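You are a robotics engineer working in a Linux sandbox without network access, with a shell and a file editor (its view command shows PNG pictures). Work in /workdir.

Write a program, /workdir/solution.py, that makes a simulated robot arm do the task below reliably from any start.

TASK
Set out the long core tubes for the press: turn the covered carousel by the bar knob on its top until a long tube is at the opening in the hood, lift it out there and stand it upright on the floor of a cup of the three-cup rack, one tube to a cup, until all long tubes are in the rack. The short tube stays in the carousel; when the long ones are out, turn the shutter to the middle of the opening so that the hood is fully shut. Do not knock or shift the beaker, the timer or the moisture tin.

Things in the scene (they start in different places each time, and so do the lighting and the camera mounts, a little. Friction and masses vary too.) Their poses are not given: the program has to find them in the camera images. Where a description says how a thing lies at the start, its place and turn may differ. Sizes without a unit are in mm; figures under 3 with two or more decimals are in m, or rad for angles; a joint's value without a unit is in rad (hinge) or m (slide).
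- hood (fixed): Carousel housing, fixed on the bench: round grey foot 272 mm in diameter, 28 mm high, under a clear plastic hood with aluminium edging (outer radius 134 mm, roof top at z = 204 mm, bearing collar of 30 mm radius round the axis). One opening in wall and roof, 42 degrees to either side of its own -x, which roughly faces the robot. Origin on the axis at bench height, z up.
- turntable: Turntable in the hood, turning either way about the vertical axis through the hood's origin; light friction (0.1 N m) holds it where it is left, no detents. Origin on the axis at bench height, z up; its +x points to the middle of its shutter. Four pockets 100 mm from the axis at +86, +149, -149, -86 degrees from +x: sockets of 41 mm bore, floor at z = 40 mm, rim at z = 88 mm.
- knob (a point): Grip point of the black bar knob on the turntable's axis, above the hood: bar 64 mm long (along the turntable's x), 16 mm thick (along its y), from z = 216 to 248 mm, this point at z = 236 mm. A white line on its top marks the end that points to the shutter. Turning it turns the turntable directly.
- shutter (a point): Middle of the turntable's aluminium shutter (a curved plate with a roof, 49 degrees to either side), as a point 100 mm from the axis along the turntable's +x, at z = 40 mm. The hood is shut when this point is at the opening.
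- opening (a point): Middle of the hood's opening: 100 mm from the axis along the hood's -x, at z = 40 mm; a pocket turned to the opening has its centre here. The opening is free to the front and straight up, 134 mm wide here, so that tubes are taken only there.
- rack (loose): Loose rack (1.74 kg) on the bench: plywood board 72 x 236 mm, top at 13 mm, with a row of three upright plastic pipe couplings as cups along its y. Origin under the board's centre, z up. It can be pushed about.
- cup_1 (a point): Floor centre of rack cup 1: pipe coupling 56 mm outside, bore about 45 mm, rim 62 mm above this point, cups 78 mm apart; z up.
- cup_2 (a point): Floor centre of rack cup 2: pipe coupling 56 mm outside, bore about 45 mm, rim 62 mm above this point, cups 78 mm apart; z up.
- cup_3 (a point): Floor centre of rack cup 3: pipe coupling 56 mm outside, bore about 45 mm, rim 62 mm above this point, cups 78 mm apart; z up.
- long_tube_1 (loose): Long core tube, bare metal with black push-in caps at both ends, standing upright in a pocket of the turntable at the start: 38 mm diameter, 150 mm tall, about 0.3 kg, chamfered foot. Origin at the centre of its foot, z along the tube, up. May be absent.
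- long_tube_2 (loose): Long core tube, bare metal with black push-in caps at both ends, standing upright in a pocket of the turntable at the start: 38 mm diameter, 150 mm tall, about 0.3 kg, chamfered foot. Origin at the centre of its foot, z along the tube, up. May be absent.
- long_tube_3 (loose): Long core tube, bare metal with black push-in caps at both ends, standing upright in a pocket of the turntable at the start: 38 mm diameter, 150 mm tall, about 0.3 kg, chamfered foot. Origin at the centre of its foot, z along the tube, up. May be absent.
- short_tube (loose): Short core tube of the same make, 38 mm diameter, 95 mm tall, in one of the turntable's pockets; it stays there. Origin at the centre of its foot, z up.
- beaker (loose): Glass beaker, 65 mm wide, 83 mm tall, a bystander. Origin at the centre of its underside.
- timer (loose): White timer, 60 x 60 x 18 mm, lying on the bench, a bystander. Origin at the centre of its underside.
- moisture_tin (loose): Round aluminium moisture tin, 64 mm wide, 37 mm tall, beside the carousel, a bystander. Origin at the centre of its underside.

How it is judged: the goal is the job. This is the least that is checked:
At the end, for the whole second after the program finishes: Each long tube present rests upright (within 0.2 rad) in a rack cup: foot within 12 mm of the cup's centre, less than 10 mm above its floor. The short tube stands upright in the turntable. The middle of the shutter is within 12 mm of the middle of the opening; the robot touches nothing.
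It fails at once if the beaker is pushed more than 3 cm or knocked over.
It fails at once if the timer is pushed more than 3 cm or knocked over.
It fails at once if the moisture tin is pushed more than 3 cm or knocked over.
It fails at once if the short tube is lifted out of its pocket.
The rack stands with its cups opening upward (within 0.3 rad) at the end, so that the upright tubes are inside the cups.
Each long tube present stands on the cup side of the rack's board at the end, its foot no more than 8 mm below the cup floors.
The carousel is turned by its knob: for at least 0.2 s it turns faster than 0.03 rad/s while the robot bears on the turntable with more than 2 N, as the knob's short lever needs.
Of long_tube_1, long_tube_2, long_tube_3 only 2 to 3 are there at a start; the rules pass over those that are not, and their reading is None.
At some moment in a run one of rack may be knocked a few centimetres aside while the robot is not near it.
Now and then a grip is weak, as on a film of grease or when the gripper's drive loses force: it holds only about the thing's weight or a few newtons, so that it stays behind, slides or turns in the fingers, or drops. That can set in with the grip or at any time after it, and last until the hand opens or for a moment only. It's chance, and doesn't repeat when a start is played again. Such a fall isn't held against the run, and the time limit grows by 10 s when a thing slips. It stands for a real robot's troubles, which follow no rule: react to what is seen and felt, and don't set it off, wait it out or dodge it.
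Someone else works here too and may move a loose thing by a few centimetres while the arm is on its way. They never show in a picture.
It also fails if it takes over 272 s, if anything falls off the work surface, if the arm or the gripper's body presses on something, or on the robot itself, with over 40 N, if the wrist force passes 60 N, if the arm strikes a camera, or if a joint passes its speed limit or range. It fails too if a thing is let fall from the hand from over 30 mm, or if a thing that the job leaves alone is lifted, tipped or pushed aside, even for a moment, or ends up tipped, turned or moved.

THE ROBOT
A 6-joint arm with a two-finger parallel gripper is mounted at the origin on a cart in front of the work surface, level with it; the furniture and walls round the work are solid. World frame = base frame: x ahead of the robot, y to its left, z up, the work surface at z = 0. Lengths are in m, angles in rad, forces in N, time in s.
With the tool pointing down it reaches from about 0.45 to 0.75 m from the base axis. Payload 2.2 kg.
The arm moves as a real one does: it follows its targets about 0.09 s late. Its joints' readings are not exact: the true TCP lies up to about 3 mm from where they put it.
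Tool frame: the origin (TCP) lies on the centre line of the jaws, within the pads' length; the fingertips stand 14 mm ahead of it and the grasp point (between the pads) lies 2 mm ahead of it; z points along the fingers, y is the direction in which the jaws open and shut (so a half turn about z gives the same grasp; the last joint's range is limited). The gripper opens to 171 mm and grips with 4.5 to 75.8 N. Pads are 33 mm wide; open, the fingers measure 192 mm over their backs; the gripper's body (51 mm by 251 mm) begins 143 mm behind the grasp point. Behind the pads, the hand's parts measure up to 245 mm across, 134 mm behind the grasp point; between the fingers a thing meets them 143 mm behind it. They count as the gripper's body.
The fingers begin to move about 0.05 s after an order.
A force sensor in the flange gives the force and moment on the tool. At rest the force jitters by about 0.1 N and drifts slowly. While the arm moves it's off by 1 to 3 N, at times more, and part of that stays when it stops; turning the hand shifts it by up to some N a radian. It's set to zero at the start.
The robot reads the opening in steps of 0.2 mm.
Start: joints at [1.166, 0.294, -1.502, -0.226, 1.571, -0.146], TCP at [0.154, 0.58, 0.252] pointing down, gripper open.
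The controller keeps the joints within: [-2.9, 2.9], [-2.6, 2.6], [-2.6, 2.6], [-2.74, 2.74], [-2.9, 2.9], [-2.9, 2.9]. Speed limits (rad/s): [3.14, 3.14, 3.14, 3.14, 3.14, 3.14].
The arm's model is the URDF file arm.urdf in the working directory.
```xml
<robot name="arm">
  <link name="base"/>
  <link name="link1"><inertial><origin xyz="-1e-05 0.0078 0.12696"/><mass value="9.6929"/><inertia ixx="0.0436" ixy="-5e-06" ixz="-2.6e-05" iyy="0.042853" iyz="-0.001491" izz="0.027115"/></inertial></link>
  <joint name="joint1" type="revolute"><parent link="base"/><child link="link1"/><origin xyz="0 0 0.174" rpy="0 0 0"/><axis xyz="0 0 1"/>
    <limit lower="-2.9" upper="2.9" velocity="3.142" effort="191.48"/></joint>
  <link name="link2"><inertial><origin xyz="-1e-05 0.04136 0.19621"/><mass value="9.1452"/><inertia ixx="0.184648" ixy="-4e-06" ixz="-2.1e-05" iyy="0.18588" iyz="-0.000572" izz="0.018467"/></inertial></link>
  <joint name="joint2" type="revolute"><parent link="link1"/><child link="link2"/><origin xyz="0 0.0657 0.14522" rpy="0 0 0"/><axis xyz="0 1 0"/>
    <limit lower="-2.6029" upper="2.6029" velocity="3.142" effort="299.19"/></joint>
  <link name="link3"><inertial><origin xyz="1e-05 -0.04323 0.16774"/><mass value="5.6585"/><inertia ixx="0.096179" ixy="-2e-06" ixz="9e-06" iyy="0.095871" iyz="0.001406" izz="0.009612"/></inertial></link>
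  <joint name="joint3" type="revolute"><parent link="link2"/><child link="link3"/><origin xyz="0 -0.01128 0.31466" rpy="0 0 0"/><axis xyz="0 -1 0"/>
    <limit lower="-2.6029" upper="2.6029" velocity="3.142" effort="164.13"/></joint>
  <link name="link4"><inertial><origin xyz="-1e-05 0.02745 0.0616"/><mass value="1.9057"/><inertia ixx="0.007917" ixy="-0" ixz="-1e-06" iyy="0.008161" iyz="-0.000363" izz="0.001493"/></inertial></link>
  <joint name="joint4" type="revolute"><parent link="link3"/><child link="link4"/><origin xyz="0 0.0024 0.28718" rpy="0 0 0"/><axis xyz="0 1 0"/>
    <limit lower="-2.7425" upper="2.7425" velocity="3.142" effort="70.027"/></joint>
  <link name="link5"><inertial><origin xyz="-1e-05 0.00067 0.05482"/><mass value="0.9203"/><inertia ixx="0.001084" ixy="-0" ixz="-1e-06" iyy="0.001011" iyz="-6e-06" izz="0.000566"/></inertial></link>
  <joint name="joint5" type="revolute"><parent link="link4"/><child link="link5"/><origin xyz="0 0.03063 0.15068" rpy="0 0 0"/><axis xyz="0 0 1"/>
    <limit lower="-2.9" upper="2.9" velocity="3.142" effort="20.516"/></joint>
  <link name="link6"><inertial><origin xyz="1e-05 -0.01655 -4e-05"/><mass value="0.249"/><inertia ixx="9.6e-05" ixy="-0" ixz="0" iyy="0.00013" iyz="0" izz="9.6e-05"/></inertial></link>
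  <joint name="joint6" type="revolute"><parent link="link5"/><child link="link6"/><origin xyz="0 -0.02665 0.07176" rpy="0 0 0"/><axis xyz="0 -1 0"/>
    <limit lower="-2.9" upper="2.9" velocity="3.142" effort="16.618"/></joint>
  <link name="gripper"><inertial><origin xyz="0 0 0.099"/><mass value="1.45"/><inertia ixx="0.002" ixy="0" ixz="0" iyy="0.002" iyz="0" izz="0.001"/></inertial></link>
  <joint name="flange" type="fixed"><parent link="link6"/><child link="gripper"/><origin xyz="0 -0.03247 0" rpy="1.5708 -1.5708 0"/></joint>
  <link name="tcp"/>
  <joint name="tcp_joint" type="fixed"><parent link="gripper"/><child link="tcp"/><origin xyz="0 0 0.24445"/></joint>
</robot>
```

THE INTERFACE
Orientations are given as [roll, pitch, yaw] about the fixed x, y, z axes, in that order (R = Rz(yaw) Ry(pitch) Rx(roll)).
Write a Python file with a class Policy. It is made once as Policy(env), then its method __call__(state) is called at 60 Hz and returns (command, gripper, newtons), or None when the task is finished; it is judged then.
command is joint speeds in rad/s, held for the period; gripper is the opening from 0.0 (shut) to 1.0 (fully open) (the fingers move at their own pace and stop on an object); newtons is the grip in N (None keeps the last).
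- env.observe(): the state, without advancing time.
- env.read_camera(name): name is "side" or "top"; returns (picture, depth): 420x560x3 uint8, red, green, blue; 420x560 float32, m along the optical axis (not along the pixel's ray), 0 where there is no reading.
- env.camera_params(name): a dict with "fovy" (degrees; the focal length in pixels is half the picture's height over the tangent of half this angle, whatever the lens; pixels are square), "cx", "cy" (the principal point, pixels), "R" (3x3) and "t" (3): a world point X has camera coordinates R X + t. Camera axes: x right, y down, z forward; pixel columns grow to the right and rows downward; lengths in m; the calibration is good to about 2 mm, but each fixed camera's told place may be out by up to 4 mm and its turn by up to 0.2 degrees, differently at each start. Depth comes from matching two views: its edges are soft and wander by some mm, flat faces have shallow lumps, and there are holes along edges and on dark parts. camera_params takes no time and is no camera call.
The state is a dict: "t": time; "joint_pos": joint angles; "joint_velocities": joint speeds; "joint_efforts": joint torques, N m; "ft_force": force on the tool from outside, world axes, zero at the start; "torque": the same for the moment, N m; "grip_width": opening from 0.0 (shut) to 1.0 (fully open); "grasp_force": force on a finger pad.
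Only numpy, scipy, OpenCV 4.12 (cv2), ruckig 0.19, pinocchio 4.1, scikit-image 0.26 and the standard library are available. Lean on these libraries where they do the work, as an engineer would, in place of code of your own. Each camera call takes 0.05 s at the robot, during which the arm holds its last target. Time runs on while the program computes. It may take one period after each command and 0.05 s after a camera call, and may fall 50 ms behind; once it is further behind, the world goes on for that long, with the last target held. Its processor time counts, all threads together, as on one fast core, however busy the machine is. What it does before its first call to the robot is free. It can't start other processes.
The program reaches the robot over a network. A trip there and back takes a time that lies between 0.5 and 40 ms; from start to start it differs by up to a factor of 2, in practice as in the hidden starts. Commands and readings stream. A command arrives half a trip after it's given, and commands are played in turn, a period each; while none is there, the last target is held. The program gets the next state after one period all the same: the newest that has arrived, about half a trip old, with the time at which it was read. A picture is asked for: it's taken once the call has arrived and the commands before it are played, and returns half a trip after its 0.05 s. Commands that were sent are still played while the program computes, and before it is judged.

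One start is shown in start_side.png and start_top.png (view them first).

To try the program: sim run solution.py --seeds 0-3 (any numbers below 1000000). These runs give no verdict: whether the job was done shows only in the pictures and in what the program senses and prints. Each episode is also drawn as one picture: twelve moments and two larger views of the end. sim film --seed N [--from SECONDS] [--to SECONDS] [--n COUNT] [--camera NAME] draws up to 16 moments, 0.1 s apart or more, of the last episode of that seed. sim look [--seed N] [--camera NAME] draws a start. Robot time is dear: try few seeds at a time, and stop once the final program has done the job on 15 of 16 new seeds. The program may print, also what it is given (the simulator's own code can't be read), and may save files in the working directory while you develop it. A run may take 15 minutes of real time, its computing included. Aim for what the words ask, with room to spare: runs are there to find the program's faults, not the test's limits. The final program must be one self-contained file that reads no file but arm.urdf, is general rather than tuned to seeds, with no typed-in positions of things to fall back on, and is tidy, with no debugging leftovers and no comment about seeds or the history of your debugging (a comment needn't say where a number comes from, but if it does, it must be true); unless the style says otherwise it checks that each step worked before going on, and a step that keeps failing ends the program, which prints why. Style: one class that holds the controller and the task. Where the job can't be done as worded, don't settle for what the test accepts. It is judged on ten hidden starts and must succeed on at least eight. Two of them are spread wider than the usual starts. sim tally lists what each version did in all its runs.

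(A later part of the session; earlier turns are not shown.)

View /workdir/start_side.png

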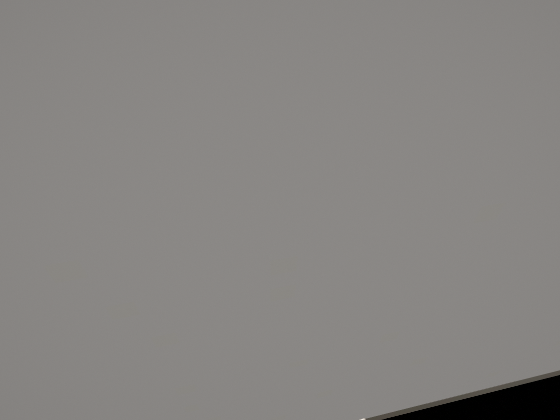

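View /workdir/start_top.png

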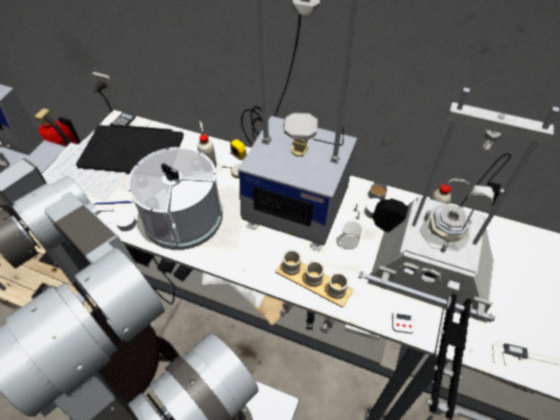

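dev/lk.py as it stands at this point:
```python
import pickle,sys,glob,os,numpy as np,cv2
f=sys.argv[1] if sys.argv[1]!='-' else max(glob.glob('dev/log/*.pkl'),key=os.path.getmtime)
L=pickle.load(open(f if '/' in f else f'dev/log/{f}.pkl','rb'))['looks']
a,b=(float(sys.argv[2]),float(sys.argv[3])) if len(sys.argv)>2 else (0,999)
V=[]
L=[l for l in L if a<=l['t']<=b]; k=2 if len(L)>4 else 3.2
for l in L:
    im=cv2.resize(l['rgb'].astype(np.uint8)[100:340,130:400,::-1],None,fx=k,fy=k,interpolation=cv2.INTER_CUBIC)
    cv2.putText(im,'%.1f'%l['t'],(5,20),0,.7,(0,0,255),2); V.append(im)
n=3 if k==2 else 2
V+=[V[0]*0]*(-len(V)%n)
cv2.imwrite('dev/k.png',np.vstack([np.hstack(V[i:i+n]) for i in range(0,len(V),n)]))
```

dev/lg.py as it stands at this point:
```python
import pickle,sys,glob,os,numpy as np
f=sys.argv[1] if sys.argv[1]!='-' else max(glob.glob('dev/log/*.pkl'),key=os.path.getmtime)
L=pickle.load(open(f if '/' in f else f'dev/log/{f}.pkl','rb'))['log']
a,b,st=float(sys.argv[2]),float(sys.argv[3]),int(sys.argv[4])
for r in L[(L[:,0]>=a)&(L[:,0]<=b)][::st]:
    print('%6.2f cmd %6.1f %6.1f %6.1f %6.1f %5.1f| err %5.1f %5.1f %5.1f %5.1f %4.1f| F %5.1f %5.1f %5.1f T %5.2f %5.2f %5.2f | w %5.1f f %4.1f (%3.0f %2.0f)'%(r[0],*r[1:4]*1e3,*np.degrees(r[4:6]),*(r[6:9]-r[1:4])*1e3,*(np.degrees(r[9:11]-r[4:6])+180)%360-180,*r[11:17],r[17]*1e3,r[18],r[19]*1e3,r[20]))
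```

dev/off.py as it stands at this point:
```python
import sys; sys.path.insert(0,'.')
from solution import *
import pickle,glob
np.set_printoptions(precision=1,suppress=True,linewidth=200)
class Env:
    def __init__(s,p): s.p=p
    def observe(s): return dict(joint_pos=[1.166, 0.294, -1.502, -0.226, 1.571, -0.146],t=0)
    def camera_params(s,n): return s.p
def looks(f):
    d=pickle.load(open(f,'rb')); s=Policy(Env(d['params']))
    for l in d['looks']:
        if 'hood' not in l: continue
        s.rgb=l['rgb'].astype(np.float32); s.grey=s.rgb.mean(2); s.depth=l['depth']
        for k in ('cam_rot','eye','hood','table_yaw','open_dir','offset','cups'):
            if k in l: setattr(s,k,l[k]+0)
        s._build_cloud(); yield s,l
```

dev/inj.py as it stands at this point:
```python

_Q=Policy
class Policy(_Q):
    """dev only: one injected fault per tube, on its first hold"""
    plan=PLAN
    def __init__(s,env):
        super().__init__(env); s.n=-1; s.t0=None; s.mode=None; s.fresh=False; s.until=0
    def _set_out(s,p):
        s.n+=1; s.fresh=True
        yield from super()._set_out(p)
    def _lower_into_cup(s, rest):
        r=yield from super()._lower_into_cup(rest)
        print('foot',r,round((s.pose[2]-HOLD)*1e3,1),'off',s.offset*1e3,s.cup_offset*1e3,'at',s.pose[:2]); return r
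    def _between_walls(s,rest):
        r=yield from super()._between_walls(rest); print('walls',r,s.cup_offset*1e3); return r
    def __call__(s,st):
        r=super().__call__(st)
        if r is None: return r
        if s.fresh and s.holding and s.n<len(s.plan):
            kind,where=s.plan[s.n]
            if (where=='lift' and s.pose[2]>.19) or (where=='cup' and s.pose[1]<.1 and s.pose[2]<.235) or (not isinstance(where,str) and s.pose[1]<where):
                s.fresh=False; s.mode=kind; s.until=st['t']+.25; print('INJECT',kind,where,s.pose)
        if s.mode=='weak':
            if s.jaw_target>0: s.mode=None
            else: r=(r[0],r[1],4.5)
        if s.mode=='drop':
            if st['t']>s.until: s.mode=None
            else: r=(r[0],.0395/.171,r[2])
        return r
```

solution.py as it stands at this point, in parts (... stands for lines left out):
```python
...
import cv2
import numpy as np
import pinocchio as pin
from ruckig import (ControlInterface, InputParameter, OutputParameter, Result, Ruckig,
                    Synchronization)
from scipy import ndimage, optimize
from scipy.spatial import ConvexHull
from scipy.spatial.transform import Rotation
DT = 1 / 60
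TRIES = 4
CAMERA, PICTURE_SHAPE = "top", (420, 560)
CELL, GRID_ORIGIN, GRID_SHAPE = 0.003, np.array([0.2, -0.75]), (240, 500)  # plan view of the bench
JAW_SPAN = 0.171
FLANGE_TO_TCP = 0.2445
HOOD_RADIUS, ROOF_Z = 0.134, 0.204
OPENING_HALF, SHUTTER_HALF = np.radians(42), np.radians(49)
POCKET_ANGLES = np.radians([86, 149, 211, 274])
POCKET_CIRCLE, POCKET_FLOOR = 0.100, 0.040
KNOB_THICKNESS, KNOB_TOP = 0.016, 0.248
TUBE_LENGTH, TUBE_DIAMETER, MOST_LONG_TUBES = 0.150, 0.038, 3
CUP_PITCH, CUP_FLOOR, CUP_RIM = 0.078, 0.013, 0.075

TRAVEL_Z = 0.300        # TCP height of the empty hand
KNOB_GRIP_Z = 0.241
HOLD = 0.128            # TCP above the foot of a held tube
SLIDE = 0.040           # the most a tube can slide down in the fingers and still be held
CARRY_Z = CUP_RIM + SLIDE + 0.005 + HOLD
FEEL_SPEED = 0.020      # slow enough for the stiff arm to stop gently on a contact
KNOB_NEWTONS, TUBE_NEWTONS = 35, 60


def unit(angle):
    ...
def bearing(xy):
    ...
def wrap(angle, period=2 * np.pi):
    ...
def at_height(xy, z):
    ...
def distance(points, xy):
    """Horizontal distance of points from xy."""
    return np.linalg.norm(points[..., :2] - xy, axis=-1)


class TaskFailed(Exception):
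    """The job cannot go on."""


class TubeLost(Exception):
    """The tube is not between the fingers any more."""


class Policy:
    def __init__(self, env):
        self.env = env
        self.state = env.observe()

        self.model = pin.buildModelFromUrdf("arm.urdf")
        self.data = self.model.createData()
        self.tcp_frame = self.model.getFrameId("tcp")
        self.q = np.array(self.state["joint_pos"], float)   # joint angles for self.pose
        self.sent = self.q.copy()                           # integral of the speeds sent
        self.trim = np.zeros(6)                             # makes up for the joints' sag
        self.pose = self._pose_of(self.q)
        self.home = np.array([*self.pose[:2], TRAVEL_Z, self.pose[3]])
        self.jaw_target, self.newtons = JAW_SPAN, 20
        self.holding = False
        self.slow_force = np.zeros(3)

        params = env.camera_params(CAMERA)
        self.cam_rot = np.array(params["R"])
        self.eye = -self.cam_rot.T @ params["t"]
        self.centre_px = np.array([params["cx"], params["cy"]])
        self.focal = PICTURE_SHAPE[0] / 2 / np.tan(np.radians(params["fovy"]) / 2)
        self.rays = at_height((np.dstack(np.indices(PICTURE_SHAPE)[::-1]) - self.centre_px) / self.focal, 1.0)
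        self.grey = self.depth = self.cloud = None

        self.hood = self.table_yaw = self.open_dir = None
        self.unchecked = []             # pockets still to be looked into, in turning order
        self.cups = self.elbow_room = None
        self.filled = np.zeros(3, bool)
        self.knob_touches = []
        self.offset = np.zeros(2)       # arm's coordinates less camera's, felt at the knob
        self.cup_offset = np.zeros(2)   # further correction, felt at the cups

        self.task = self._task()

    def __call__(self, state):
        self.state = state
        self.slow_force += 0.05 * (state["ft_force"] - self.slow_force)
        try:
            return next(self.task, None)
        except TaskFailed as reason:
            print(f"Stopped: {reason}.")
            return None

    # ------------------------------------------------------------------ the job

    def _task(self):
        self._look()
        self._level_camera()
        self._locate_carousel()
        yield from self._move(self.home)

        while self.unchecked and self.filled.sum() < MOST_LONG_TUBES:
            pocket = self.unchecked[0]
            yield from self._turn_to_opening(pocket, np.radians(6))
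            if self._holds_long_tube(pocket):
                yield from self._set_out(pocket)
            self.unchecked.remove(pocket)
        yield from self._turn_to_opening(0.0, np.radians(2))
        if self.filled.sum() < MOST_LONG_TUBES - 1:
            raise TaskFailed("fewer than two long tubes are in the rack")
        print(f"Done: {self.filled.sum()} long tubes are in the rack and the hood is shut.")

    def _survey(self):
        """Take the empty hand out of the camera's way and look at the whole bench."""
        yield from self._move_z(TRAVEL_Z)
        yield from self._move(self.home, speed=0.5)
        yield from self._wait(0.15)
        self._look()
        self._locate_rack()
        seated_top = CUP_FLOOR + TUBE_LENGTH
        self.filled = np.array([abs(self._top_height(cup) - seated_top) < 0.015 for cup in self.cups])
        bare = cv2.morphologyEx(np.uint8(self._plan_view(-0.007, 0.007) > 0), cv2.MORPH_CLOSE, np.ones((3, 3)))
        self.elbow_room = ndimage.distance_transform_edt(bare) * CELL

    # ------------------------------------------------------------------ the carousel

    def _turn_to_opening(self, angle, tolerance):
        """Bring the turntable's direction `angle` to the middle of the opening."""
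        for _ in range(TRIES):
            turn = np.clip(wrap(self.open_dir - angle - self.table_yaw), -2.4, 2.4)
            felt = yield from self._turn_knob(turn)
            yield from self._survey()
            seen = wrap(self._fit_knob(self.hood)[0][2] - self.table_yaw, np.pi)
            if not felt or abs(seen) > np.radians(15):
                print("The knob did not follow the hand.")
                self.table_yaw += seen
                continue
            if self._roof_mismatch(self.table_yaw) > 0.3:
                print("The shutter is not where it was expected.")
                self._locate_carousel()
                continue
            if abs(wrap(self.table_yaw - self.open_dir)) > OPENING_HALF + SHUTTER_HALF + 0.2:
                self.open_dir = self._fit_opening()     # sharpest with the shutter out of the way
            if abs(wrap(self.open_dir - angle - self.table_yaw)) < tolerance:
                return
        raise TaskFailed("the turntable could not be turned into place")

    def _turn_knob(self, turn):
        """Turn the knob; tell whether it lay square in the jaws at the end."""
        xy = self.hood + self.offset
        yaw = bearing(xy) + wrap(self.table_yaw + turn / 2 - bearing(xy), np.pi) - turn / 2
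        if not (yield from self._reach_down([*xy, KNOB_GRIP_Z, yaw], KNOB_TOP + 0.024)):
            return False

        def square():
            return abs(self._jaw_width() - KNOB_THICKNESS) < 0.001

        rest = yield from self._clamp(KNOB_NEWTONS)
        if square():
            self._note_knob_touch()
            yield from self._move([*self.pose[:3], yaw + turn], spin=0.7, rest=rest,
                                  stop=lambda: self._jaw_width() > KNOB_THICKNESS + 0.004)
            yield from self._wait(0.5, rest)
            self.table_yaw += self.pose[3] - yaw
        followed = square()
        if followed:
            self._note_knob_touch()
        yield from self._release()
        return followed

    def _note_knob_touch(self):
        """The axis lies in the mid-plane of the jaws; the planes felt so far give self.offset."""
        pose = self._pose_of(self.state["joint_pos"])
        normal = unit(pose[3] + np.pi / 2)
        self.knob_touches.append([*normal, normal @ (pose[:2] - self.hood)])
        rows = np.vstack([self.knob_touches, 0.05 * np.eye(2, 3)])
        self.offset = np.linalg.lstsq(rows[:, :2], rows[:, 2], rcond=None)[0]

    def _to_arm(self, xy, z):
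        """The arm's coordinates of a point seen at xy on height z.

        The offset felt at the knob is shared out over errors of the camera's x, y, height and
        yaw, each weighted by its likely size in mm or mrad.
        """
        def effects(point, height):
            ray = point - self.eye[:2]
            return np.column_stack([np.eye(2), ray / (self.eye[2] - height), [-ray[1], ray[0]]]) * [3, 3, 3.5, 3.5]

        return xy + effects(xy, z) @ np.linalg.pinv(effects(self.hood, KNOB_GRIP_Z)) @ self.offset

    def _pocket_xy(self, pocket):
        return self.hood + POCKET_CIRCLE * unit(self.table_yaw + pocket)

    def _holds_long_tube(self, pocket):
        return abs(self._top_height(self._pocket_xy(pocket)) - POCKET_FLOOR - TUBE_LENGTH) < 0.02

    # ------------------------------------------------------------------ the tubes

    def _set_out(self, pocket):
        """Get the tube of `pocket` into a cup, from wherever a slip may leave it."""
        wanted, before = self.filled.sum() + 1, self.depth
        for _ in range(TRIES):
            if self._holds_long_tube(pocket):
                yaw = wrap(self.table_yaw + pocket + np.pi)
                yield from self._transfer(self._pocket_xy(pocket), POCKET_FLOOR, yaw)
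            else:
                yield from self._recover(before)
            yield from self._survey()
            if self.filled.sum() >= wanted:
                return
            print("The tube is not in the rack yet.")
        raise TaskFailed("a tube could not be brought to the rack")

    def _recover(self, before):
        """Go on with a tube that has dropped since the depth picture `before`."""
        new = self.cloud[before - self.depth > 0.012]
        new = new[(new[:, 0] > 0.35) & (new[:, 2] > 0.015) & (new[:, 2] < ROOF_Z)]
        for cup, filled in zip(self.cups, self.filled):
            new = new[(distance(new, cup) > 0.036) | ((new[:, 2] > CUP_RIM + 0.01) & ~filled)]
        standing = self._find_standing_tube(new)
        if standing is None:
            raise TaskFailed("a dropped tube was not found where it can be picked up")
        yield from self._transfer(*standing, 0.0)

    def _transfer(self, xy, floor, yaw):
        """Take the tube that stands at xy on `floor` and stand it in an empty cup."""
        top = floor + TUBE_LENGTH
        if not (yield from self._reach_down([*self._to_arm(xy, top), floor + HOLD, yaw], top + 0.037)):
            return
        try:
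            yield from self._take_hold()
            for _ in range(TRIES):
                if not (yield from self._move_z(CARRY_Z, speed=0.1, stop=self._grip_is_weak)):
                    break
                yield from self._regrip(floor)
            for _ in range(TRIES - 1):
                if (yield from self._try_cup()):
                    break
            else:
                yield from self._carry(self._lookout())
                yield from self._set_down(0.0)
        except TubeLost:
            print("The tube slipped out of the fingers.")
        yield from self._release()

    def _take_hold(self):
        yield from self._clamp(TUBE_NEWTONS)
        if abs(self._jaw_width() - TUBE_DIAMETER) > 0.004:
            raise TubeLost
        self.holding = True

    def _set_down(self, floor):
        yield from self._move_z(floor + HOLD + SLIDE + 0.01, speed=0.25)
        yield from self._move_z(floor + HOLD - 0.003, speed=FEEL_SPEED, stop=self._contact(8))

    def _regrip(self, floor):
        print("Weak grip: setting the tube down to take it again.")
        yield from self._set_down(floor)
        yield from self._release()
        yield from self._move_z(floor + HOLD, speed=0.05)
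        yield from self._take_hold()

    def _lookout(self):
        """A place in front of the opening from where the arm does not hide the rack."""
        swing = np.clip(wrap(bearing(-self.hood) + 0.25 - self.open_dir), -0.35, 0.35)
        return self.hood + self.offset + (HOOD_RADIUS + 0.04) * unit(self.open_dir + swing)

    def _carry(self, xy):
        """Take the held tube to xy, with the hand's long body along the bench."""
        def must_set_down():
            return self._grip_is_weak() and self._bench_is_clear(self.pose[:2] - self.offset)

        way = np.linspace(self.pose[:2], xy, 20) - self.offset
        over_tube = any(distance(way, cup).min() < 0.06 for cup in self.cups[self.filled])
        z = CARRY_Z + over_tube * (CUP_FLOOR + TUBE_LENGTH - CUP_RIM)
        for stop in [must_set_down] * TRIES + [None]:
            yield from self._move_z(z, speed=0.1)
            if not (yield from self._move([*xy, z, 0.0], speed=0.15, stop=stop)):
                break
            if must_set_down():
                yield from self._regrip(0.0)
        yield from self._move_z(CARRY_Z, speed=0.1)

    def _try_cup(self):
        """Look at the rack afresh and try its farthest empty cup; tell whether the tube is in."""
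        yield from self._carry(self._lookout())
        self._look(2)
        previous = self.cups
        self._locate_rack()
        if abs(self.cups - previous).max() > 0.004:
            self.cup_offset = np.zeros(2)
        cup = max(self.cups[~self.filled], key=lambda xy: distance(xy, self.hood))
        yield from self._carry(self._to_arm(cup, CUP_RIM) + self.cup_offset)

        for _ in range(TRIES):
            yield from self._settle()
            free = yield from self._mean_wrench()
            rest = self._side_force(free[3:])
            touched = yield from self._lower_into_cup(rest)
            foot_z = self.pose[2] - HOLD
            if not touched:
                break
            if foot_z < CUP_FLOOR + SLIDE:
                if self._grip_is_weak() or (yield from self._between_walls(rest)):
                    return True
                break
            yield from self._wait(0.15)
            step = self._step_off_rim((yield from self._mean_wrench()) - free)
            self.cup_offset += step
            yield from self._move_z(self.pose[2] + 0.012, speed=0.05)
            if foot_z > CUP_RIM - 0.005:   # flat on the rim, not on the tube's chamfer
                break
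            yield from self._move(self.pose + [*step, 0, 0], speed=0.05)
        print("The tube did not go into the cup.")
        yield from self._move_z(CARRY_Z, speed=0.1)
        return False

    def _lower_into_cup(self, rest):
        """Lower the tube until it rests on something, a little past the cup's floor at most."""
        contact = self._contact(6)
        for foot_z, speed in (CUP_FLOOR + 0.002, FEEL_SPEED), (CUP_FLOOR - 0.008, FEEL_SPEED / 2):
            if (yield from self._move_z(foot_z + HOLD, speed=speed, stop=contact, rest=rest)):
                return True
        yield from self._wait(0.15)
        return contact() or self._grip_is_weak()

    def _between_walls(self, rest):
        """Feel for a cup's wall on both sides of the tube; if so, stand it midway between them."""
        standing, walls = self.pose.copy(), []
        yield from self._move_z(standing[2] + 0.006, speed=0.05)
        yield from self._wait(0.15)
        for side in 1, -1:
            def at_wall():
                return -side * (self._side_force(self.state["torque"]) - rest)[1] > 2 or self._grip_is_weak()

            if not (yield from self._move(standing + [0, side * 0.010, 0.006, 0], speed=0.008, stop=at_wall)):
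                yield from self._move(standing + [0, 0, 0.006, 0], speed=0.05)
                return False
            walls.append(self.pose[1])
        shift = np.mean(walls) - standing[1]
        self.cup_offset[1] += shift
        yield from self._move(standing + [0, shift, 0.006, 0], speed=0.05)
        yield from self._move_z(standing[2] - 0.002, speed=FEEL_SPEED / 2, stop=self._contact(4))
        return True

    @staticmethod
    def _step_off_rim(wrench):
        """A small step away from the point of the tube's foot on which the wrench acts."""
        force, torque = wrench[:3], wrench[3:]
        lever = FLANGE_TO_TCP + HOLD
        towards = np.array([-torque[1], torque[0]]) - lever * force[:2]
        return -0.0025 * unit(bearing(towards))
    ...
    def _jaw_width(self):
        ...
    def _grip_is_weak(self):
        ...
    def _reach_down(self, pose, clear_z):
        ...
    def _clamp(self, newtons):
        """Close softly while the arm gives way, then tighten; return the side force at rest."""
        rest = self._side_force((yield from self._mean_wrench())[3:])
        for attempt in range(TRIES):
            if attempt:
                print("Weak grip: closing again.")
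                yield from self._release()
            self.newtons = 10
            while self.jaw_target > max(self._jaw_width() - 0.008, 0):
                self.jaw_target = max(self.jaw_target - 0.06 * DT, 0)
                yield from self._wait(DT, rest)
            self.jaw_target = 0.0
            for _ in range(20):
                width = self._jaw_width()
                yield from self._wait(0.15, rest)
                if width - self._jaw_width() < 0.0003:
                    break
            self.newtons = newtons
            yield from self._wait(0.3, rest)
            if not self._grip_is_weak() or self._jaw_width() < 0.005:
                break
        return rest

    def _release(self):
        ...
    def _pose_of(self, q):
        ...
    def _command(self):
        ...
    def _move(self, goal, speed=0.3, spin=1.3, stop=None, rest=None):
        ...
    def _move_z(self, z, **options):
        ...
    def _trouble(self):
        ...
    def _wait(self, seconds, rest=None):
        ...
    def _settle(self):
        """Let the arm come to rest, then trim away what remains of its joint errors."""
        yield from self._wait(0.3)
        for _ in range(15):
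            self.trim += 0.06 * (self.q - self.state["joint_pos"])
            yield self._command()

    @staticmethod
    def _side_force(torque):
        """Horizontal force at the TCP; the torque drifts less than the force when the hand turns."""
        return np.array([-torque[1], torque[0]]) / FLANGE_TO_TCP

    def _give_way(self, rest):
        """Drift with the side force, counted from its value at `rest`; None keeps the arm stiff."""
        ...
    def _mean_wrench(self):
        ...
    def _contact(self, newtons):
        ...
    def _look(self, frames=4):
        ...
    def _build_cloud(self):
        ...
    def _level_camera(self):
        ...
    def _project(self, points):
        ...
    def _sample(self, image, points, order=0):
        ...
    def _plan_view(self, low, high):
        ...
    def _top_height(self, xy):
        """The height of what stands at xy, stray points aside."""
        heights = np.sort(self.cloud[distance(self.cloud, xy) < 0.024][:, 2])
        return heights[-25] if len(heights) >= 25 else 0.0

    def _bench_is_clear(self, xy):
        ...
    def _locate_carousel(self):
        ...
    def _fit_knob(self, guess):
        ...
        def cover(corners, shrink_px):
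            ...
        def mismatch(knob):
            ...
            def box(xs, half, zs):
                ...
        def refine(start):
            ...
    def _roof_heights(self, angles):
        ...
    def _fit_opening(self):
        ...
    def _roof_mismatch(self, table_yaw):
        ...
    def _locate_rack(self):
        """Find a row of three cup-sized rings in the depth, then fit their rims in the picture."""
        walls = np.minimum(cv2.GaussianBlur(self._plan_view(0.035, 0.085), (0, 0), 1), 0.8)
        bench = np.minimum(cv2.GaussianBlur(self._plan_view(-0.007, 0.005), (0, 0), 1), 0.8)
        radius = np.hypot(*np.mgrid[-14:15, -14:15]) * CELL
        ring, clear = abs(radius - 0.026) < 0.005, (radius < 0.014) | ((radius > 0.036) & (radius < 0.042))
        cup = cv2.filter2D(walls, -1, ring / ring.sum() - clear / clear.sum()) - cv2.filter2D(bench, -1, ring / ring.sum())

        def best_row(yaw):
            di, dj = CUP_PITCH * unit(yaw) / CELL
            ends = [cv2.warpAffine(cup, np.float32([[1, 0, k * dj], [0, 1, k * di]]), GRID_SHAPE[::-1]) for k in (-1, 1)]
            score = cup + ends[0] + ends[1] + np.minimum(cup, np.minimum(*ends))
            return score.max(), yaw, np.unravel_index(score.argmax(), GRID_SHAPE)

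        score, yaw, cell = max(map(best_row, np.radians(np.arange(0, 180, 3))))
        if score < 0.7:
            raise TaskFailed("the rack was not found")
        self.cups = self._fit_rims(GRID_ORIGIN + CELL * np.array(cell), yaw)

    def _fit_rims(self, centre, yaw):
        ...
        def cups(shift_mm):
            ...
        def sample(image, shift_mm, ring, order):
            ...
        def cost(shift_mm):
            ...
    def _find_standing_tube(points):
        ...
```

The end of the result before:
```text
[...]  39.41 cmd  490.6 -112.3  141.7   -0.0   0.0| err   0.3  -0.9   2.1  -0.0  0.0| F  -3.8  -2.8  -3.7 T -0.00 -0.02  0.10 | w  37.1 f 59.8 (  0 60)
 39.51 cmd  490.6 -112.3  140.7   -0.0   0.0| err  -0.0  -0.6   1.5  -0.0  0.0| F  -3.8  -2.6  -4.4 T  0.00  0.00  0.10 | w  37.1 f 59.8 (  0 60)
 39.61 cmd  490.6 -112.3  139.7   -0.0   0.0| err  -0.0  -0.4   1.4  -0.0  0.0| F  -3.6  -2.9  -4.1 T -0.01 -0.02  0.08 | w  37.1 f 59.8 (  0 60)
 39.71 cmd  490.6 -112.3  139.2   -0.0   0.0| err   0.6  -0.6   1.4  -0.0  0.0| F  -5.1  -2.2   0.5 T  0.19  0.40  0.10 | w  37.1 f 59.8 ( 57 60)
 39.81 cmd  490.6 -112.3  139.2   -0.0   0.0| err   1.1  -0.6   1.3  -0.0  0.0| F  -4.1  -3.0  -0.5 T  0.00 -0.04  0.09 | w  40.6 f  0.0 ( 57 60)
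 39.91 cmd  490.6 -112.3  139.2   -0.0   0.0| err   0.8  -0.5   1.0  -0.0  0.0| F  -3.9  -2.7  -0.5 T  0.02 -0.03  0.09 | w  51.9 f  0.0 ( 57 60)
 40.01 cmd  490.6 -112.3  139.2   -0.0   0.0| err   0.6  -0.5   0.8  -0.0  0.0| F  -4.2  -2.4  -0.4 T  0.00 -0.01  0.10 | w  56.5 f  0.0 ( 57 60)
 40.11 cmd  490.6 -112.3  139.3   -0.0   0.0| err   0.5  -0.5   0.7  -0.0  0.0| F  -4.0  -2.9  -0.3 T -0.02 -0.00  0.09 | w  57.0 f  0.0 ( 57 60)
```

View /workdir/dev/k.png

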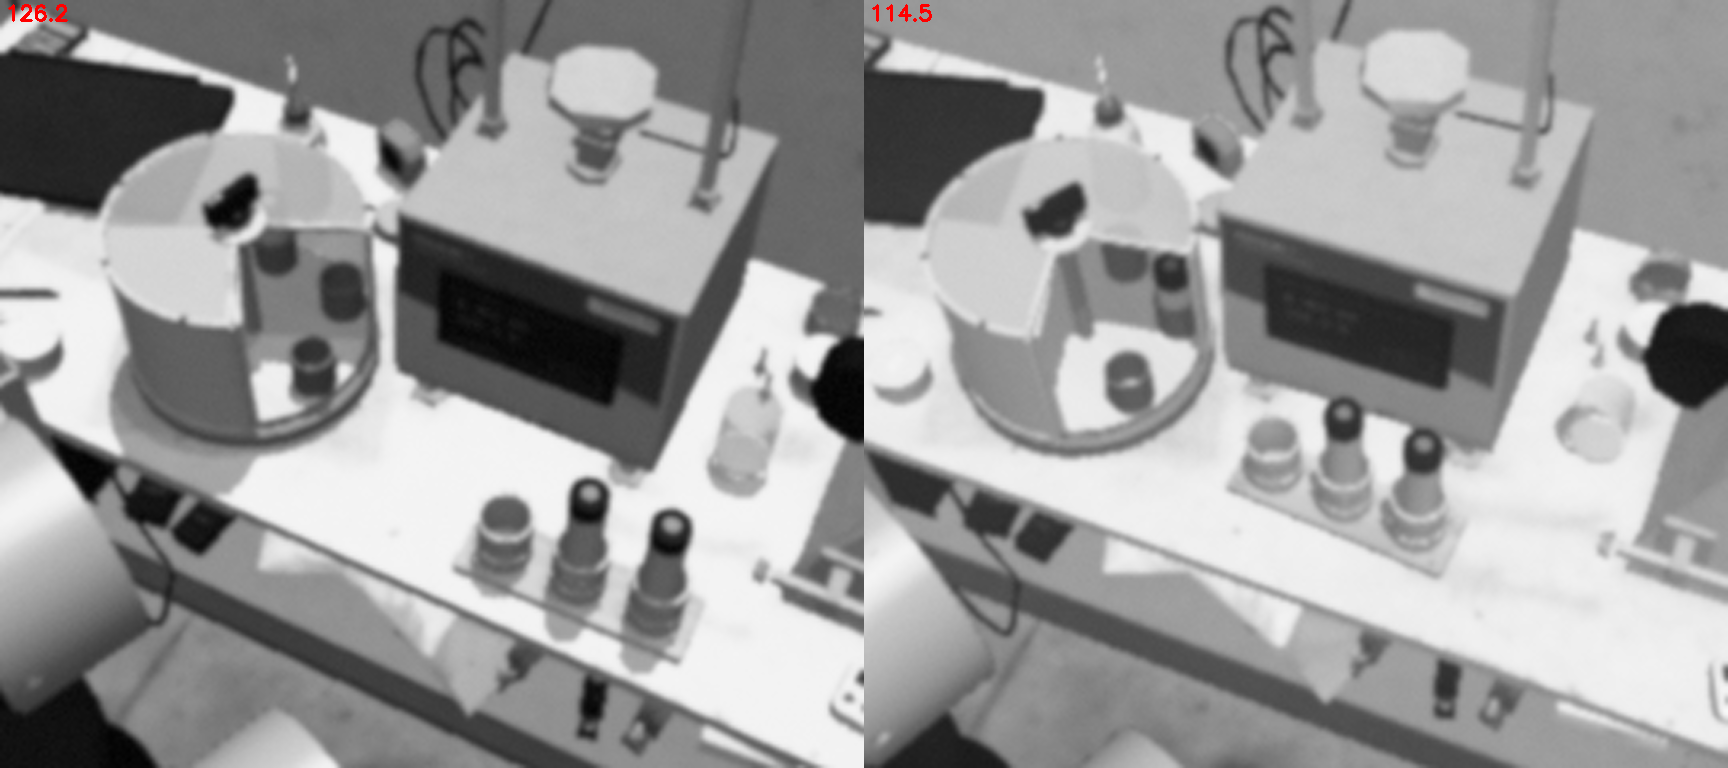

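```bash
cd /workdir; sim film --seed 9 --from 122.9 --to 126 --n 12 --camera top
```

```text
picture: /workdir/pics/part_1_9.png
```

View /workdir/pics/part_1_9.png

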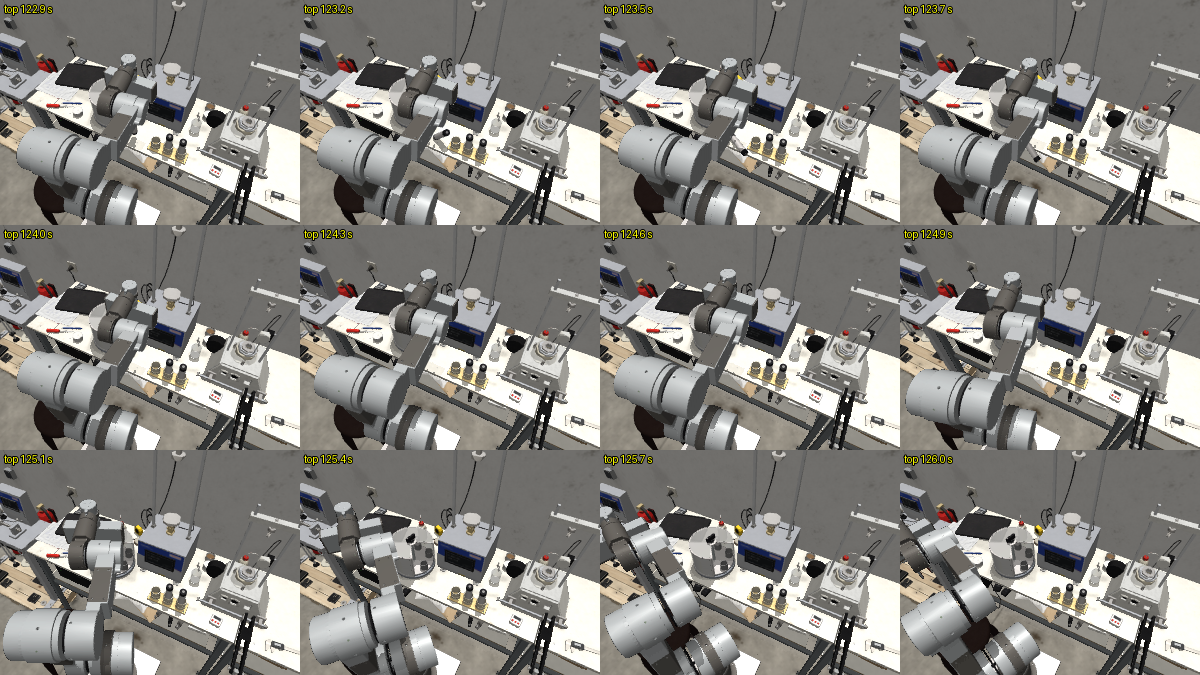

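```bash
cd /workdir; python - <<'E'
s=open('solution.py').read()
def rep(a,b):
    global s
    assert s.count(a)==1,(a,s.count(a))
    s=s.replace(a,b)
rep("-2.4, 2.4)","-KNOB_STROKE, KNOB_STROKE)")
rep("KNOB_GRIP_Z = 0.241\n","KNOB_GRIP_Z = 0.241\nKNOB_STROKE = 2.2       # the largest turn that always fits the last joint's range\n")
rep("speed=0.15, stop=stop","speed=0.22, stop=stop")
rep('''                yield from self._regrip(floor)
''','''                yield from self._regrip(floor)
            else:
                raise TaskFailed("the grip gives way each time the tube is lifted")
''')
rep('''            else:
                yield from self._carry(self._lookout())
''','''            else:   # the tube may have turned in the fingers: stand it on the bench to start afresh
                yield from self._carry(self._lookout())
''')
rep('''                break
        return rest
''','''                return rest
        raise TaskFailed("the gripper does not reach its force")
''')
rep("cup = max(self.cups[~self.filled], key=lambda xy: distance(xy, self.hood))","cup = self.cups[~self.filled][-1]")
rep('''        self.cups = self._fit_rims(GRID_ORIGIN + CELL * np.array(cell), yaw)
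''','''        cups = self._fit_rims(GRID_ORIGIN + CELL * np.array(cell), yaw)
        self.cups = cups[np.argsort(distance(cups, self.hood))]
''')
rep('''        self.cups = self.elbow_room = None
''','''        self.cups = None                # nearest to the hood first
''')
rep('''        self.knob_touches = []
''','''        self.elbow_room = None          # plan view of the distance to anything but bare bench
        self.knob_touches = []
''')
rep('''        heights = np.sort(self.cloud[distance(self.cloud, xy) < 0.024][:, 2])''','''        heights = np.sort(self.cloud[(distance(self.cloud, xy) < 0.024) & (self.cloud[..., 2] < ROOF_Z)][:, 2])''')
rep('''        cup = cv2.filter2D(walls, -1, ring / ring.sum() - clear / clear.sum()) - cv2.filter2D(bench, -1, ring / ring.sum())
''','''        cup = cv2.filter2D(walls - bench, -1, ring / ring.sum()) - cv2.filter2D(walls, -1, clear / clear.sum())
''')
rep('''            ends = [cv2.warpAffine(cup, np.float32([[1, 0, k * dj], [0, 1, k * di]]), GRID_SHAPE[::-1]) for k in (-1, 1)]
''','''            shifts = [np.float32([[1, 0, k * dj], [0, 1, k * di]]) for k in (-1, 1)]
            ends = [cv2.warpAffine(cup, shift, GRID_SHAPE[::-1]) for shift in shifts]
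''')
rep('''raise TaskFailed("a dropped tube was not found where it can be picked up")''','''raise TaskFailed("the tube is neither in a cup nor standing where it can be picked up")''')
rep('''        """Go on with a tube that has dropped since the depth picture `before`."""''','''        """Go on with a tube that stands where there was none in the depth picture `before`."""''')
open('solution.py','w').write(s)
s=open('dev/inj.py').read()
s=s.replace("    def _between_walls","""    def _try_cup(s):
        if s.n==0 and KN and not getattr(s,'rec',0): return False
        return (yield from super()._try_cup())
    def _recover(s,b):
        s.rec=1; print('recover'); yield from super()._recover(b)
    def _transfer(s,*a):
        print('transfer',*a,'truth',getattr(s,'last',None)); yield from super()._transfer(*a); s.last=s.pose[:2]-s.offset
    def _note_knob_touch(s):
        super()._note_knob_touch()
        if KN and len(s.knob_touches)==1: s.kt=s.state['t']+.8
    def _between_walls""")
s=s.replace("        if s.mode=='weak':","""        if st['t']>getattr(s,'kt',999): s.kt=999; s.mode='drop'; s.until=st['t']+.6; print('INJECT knob')
        if s.mode=='weak':""").replace("    plan=PLAN","    plan=PLAN; global KN; KN=True")
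open('dev/inj.py','w').write(s)
E
awk 'length>120{print FILENAME": "FNR}' solution.py; dev/gi 12-13 "[]"
```

```text
seed 12: ran (40.87 s, 0.38 s of it while the program computed)
  peaks (forces smoothed over 0.04 s; joint_speed as a share of its limit): {'wrist_N': 10.19, 'joint_speed': 0.4}; upsets: ['rack knocked at 10.9 s']
  printed:
    7.7 INJECT knob
    11.3 The knob did not follow the hand.
    23.0 transfer [0.5064 0.3295] 0.04 1.0035643198967392 truth None
    39.2 The tube is not in the rack yet.
    39.2 recover
    39.2 Stopped: the tube is neither in a cup nor standing where it can be picked up.
    /workdir/dev/log/2245324.pkl
seed 13: ran (40.83 s, 0.33 s of it while the program computed)
  peaks (forces smoothed over 0.04 s; joint_speed as a share of its limit): {'wrist_N': 8.77, 'joint_speed': 0.4}
  printed:
    7.8 INJECT knob
    11.5 The knob did not follow the hand.
    22.9 transfer [0.533 0.319] 0.04 1.1082840750163996 truth None
    39.3 The tube is not in the rack yet.
    39.3 recover
    39.3 Stopped: the tube is neither in a cup nor standing where it can be picked up.
    /workdir/dev/log/2245345.pkl
seed 12 drawn, picture: /workdir/pics/film_33_12.png
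seed 13 drawn, picture: /workdir/pics/film_33_13.png
2 run
```

```bash
cd /workdir; python dev/lk.py 2245324 20 999;  python dev/lg.py 2245324 34.5 38 8; cat > dev/e4.py <<'E'
from off import *
for f in ('2245324','2245345'):
    for s,l in looks(f'dev/log/{f}.pkl'):
        if l['t']<30: before=s.depth; continue
    new=s.cloud[before-s.depth>.012]; new = new[(new[:, 0] > 0.35) & (new[:, 2] > 0.015) & (new[:, 2] < ROOF_Z)]
    h=new[new[:,2]>.125]; print(len(new),len(h),np.median(h,0)*1e3 if len(h) else 0, np.percentile(h,[10,90],axis=0)*1e3)
E
python dev/e4.py
```

View /workdir/dev/k.png

```text
 34.51 cmd  454.3  280.2  153.8   -0.0   0.0| err  -0.0  -0.3   1.9  -0.0  0.0| F   0.7   2.0  -3.2 T -0.09  0.02  0.01 | w  37.1 f 60.0 (  0 60)
 34.64 cmd  454.3  280.2  151.2   -0.0   0.0| err  -0.0  -0.3   1.9  -0.0  0.0| F   0.8   2.3  -3.4 T -0.12  0.05  0.01 | w  37.1 f 60.0 (  0 60)
 34.77 cmd  454.3  280.2  148.5   -0.0   0.0| err  -0.0  -0.3   1.9  -0.0  0.0| F   1.4   1.7  -3.5 T -0.12  0.04 -0.01 | w  37.1 f 60.0 (  0 60)
 34.91 cmd  454.3  280.2  145.8   -0.0   0.0| err  -0.0  -0.3   1.9  -0.0  0.0| F   0.5   2.3  -2.8 T -0.10  0.01  0.02 | w  37.1 f 60.0 (  0 60)
 35.04 cmd  454.3  280.2  143.2   -0.0   0.0| err  -0.0  -0.3   1.9  -0.0  0.0| F   0.4   2.3  -3.5 T -0.12  0.03  0.00 | w  37.1 f 60.0 (  0 60)
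 35.17 cmd  454.3  280.2  140.5   -0.0   0.0| err  -0.0  -0.3   1.9  -0.0  0.0| F   0.3   2.2  -3.5 T -0.10  0.02 -0.00 | w  37.1 f 60.0 (  0 60)
 35.31 cmd  454.3  280.2  137.8   -0.0   0.0| err  -0.0  -0.3   1.9  -0.0  0.0| F   0.3   1.8  -3.4 T -0.12  0.02  0.01 | w  37.1 f 60.0 (  0 60)
 35.44 cmd  454.3  280.2  135.2   -0.0   0.0| err  -0.0  -0.3   1.9  -0.0  0.0| F   0.8   2.3  -3.2 T -0.10  0.03  0.01 | w  37.1 f 60.0 (  0 60)
 35.58 cmd  454.3  280.2  132.5   -0.0   0.0| err  -0.0  -0.3   1.9  -0.0  0.0| F   0.6   3.0  -3.4 T -0.12  0.03 -0.01 | w  37.1 f 60.0 (  0 60)
 35.71 cmd  454.3  280.2  129.8   -0.0   0.0| err  -0.0  -0.3   1.9  -0.0  0.0| F   0.3   2.0  -3.0 T -0.12  0.03  0.02 | w  37.1 f 60.0 (  0 60)
 35.84 cmd  454.3  280.2  127.2   -0.0   0.0| err  -0.0  -0.3   1.9  -0.0  0.0| F   1.2   1.8  -3.6 T -0.10  0.02 -0.02 | w  37.1 f 60.0 (  0 60)
 35.98 cmd  454.3  280.2  125.1   -0.0   0.0| err   0.9  -0.0   2.3  -0.0  0.0| F  -1.5   1.4   5.2 T -0.49  0.69  0.01 | w  37.1 f 60.0 (  0 60)
 36.11 cmd  454.3  280.2  125.1   -0.0   0.0| err   1.9   0.5   2.0  -0.0  0.0| F   1.4   2.4   1.3 T -0.02 -0.03  0.03 | w  39.2 f  0.0 ( 57 60)
 36.24 cmd  454.3  280.2  125.1   -0.0   0.0| err   0.7  -0.0   0.4  -0.0  0.0| F   0.5   2.3   0.7 T -0.13  0.01  0.02 | w  53.3 f  0.0 ( 57 60)
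 36.38 cmd  454.3  280.2  125.1   -0.0   0.0| err   0.3  -0.1   0.1  -0.0  0.0| F   0.6   2.3   0.0 T -0.14  0.05  0.03 | w  56.9 f  0.0 ( 57 60)
 36.51 cmd  454.3  280.2  126.7   -0.0   0.0| err   0.2  -0.2  -1.5  -0.0  0.0| F   0.7   2.3   0.2 T -0.11  0.02 -0.01 | w  57.0 f  0.0 ( 57 60)
 36.64 cmd  454.3  280.2  139.1   -0.0   0.0| err  -2.3  -1.2 -14.2  -0.0  0.0| F   0.6   2.0  -1.6 T -0.12  0.05  0.02 | w  57.0 f  0.0 ( 57 60)
 36.77 cmd  454.3  280.2  165.8   -0.0   0.0| err  -2.3  -1.2 -25.9  -0.0  0.0| F   1.1   3.5  -0.6 T -0.11 -0.00  0.01 | w  57.0 f  0.0 ( 57 60)
 36.91 cmd  454.3  280.2  203.8   -0.0   0.0| err  -2.2  -1.2 -34.5  -0.0  0.0| F   1.2   1.9  -1.0 T -0.12  0.02 -0.00 | w  57.0 f  0.0 ( 57 60)
 37.04 cmd  454.3  280.2  243.5   -0.0   0.0| err  -1.0  -0.6 -33.4  -0.0  0.0| F   0.2   3.6   1.7 T -0.12  0.02  0.01 | w  57.0 f  0.0 ( 57 60)
 37.17 cmd  454.3  280.2  276.1   -0.0   0.0| err  -0.3  -0.3 -25.5  -0.0  0.0| F   0.8   3.0   0.2 T -0.11  0.04  0.01 | w  57.0 f  0.0 ( 57 60)
 37.31 cmd  454.3  280.2  294.7   -0.0   0.0| err   0.6   0.0 -12.6  -0.0  0.0| F   0.9   2.2   1.5 T -0.13  0.02  0.00 | w  57.0 f  0.0 ( 57 60)
 37.44 cmd  454.3  280.2  299.9   -0.0   0.0| err   0.4  -0.1  -2.3  -0.0  0.0| F   0.8   2.1   1.6 T -0.13  0.03  0.02 | w  57.0 f  0.0 ( 57 60)
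 37.58 cmd  453.8  280.7  300.0    0.1   0.0| err   0.2  -1.0  -0.4  -0.2  0.0| F   0.5   2.1  -0.3 T -0.13  0.02  0.01 | w  57.0 f  0.0 ( 57 60)
 37.71 cmd  445.5  288.9  300.0    2.2   0.0| err   7.7  -8.3  -0.5  -1.9  0.0| F   1.3   1.0   1.2 T -0.23 -0.11 -0.02 | w  57.0 f  0.0 ( 57 60)
 37.84 cmd  424.9  309.2  300.0    7.3   0.0| err  17.3 -18.2  -1.7  -4.4  0.0| F   1.9  -0.6   0.3 T -0.23 -0.12 -0.01 | w  57.0 f  0.0 ( 57 60)
 37.98 cmd  392.2  341.5  300.0   15.5   0.0| err  26.9 -27.6  -1.0  -6.8  0.0| F   0.5   1.4  -1.5 T -0.22 -0.07 -0.03 | w  57.0 f  0.0 ( 57 60)
1080 286 [617.5 269.2 147.8] [[ 442.1 -354.2  130.3]
 [ 883.3  500.9  190.8]]
1030 309 [618.9 266.8 148.2] [[ 454.2 -464.9  130.5]
 [ 916.5  411.3  190. ]]
```

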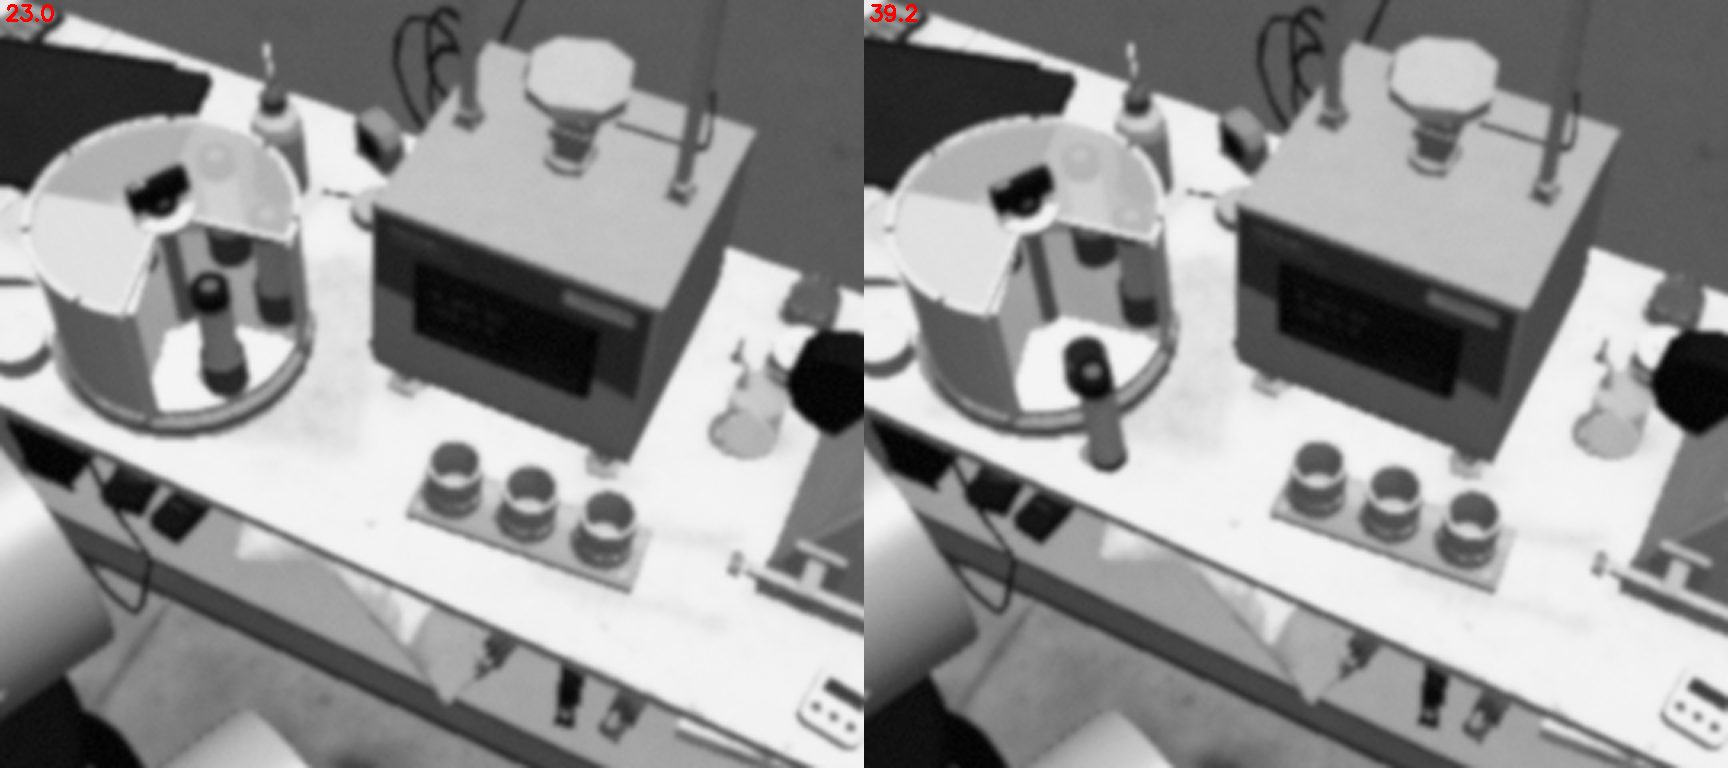

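```bash
cd /workdir; python - <<'E'
s=open('solution.py').read()
a=s.index("    def _recover(self"); b=s.index("    def _transfer(")
s=s[:a]+s[b:]
s=s.replace("                yield from self._recover(before)\n","                yield from self._transfer(*self._find_stray_tube(before), 0.0)\n")
a=s.index("    @staticmethod\n    def _find_standing_tube")
s=s[:a]+'''    def _find_stray_tube(self, before):
        """The place and foot height of a tube that stands where the depth picture `before` had none."""
        height = self.cloud[..., 2]
        new = (before - self.depth > 0.015) & (height > TUBE_LENGTH - 0.03) & (height < ROOF_Z)
        for cup in self.cups[self.filled]:
            new &= distance(self.cloud, cup) > 0.036
        blobs, _ = ndimage.label(ndimage.binary_opening(new, np.ones((3, 3))))
        sizes = np.bincount(blobs[blobs > 0], minlength=1)
        if sizes.max() >= 50:
            points = self.cloud[blobs == sizes.argmax()]
            top = np.sort(points[:, 2])[-25]
            cap = points[points[:, 2] > top - 0.006]
            xy = np.median(cap[:, :2], 0)
            floor = min((0.0, CUP_FLOOR, POCKET_FLOOR), key=lambda z: abs(z + TUBE_LENGTH - top))
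            if abs(floor + TUBE_LENGTH - top) < 0.008 and np.median(distance(cap, xy)) < TUBE_DIAMETER / 2:
                return xy, floor
        raise TaskFailed("the tube is neither in a cup nor standing where it can be picked up")
'''
open('solution.py','w').write(s)
s=open('dev/inj.py').read()
s=s.replace("""    def _recover(s,b):
        s.rec=1; print('recover'); yield from super()._recover(b)""","""    def _find_stray_tube(s,b):
        s.rec=1; return super()._find_stray_tube(b)""")
open('dev/inj.py','w').write(s)
E
cat > dev/e4.py <<'E'
from off import *
for f in ('2245324','2245345','2243824','2243653','2239745'):
    L=[]
    for s,l in looks(f'dev/log/{f}.pkl'):
        if l['pose'][1]>.5: L.append(s.depth)
    s._locate_rack(); s.filled=np.array([s._top_height(c)>.14 for c in s.cups])
    try: xy,fl=s._find_stray_tube(L[-2]); print(s._to_arm(xy,.15)*1e3,fl,(s._lookout())*1e3)
    except TaskFailed as e: print(e)
E
python dev/e4.py; dev/gi 12 "[]"
```

```text
[455.  275.2] 0.0 [454.3 280.2]
[466.6 273.6] 0.0 [470.  276.5]
the tube is neither in a cup nor standing where it can be picked up
the tube is neither in a cup nor standing where it can be picked up
the tube is neither in a cup nor standing where it can be picked up
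seed 12: ran (162.89 s, 1.71 s of it while the program computed)
  peaks (forces smoothed over 0.04 s; joint_speed as a share of its limit): {'wrist_N': 10.19, 'joint_speed': 0.65}; upsets: ['rack knocked at 10.9 s']
  printed:
    7.7 INJECT knob
    11.3 The knob did not follow the hand.
    23.0 transfer [0.5064 0.3295] 0.04 1.0035643198967392 truth None
    39.3 The tube is not in the rack yet.
    39.3 transfer [0.4493 0.2737] 0.0 0.0 truth [0.4501 0.279 ]
    57.2 foot True 10.8 off [4.2407 1.1641] [0. 0.] at [ 0.5158 -0.092 ]
    60.2 walls True [ 0.     -1.5665]
    75.4 transfer [0.5064 0.3295] 0.04 1.0035643198967392 truth [ 0.5116 -0.0947]
    93.6 foot True 11.4 off [4.2732 1.1894] [ 0.     -1.5665] at [ 0.5093 -0.0144]
    97.1 walls True [0.     0.4669]
    112.0 transfer [0.5057 0.33  ] 0.04 0.9948376736367681 truth [ 0.505  -0.0135]
    129.8 foot True 10.6 off [4.273  1.1922] [0.     0.4669] at [0.5029 0.0655]
    133.1 walls True [0.     0.7671]
    161.3 Done: 3 long tubes are in the rack and the hood is shut.
    /workdir/dev/log/2246928.pkl
seed 12 drawn, picture: /workdir/pics/film_34_12.png
1 run
```

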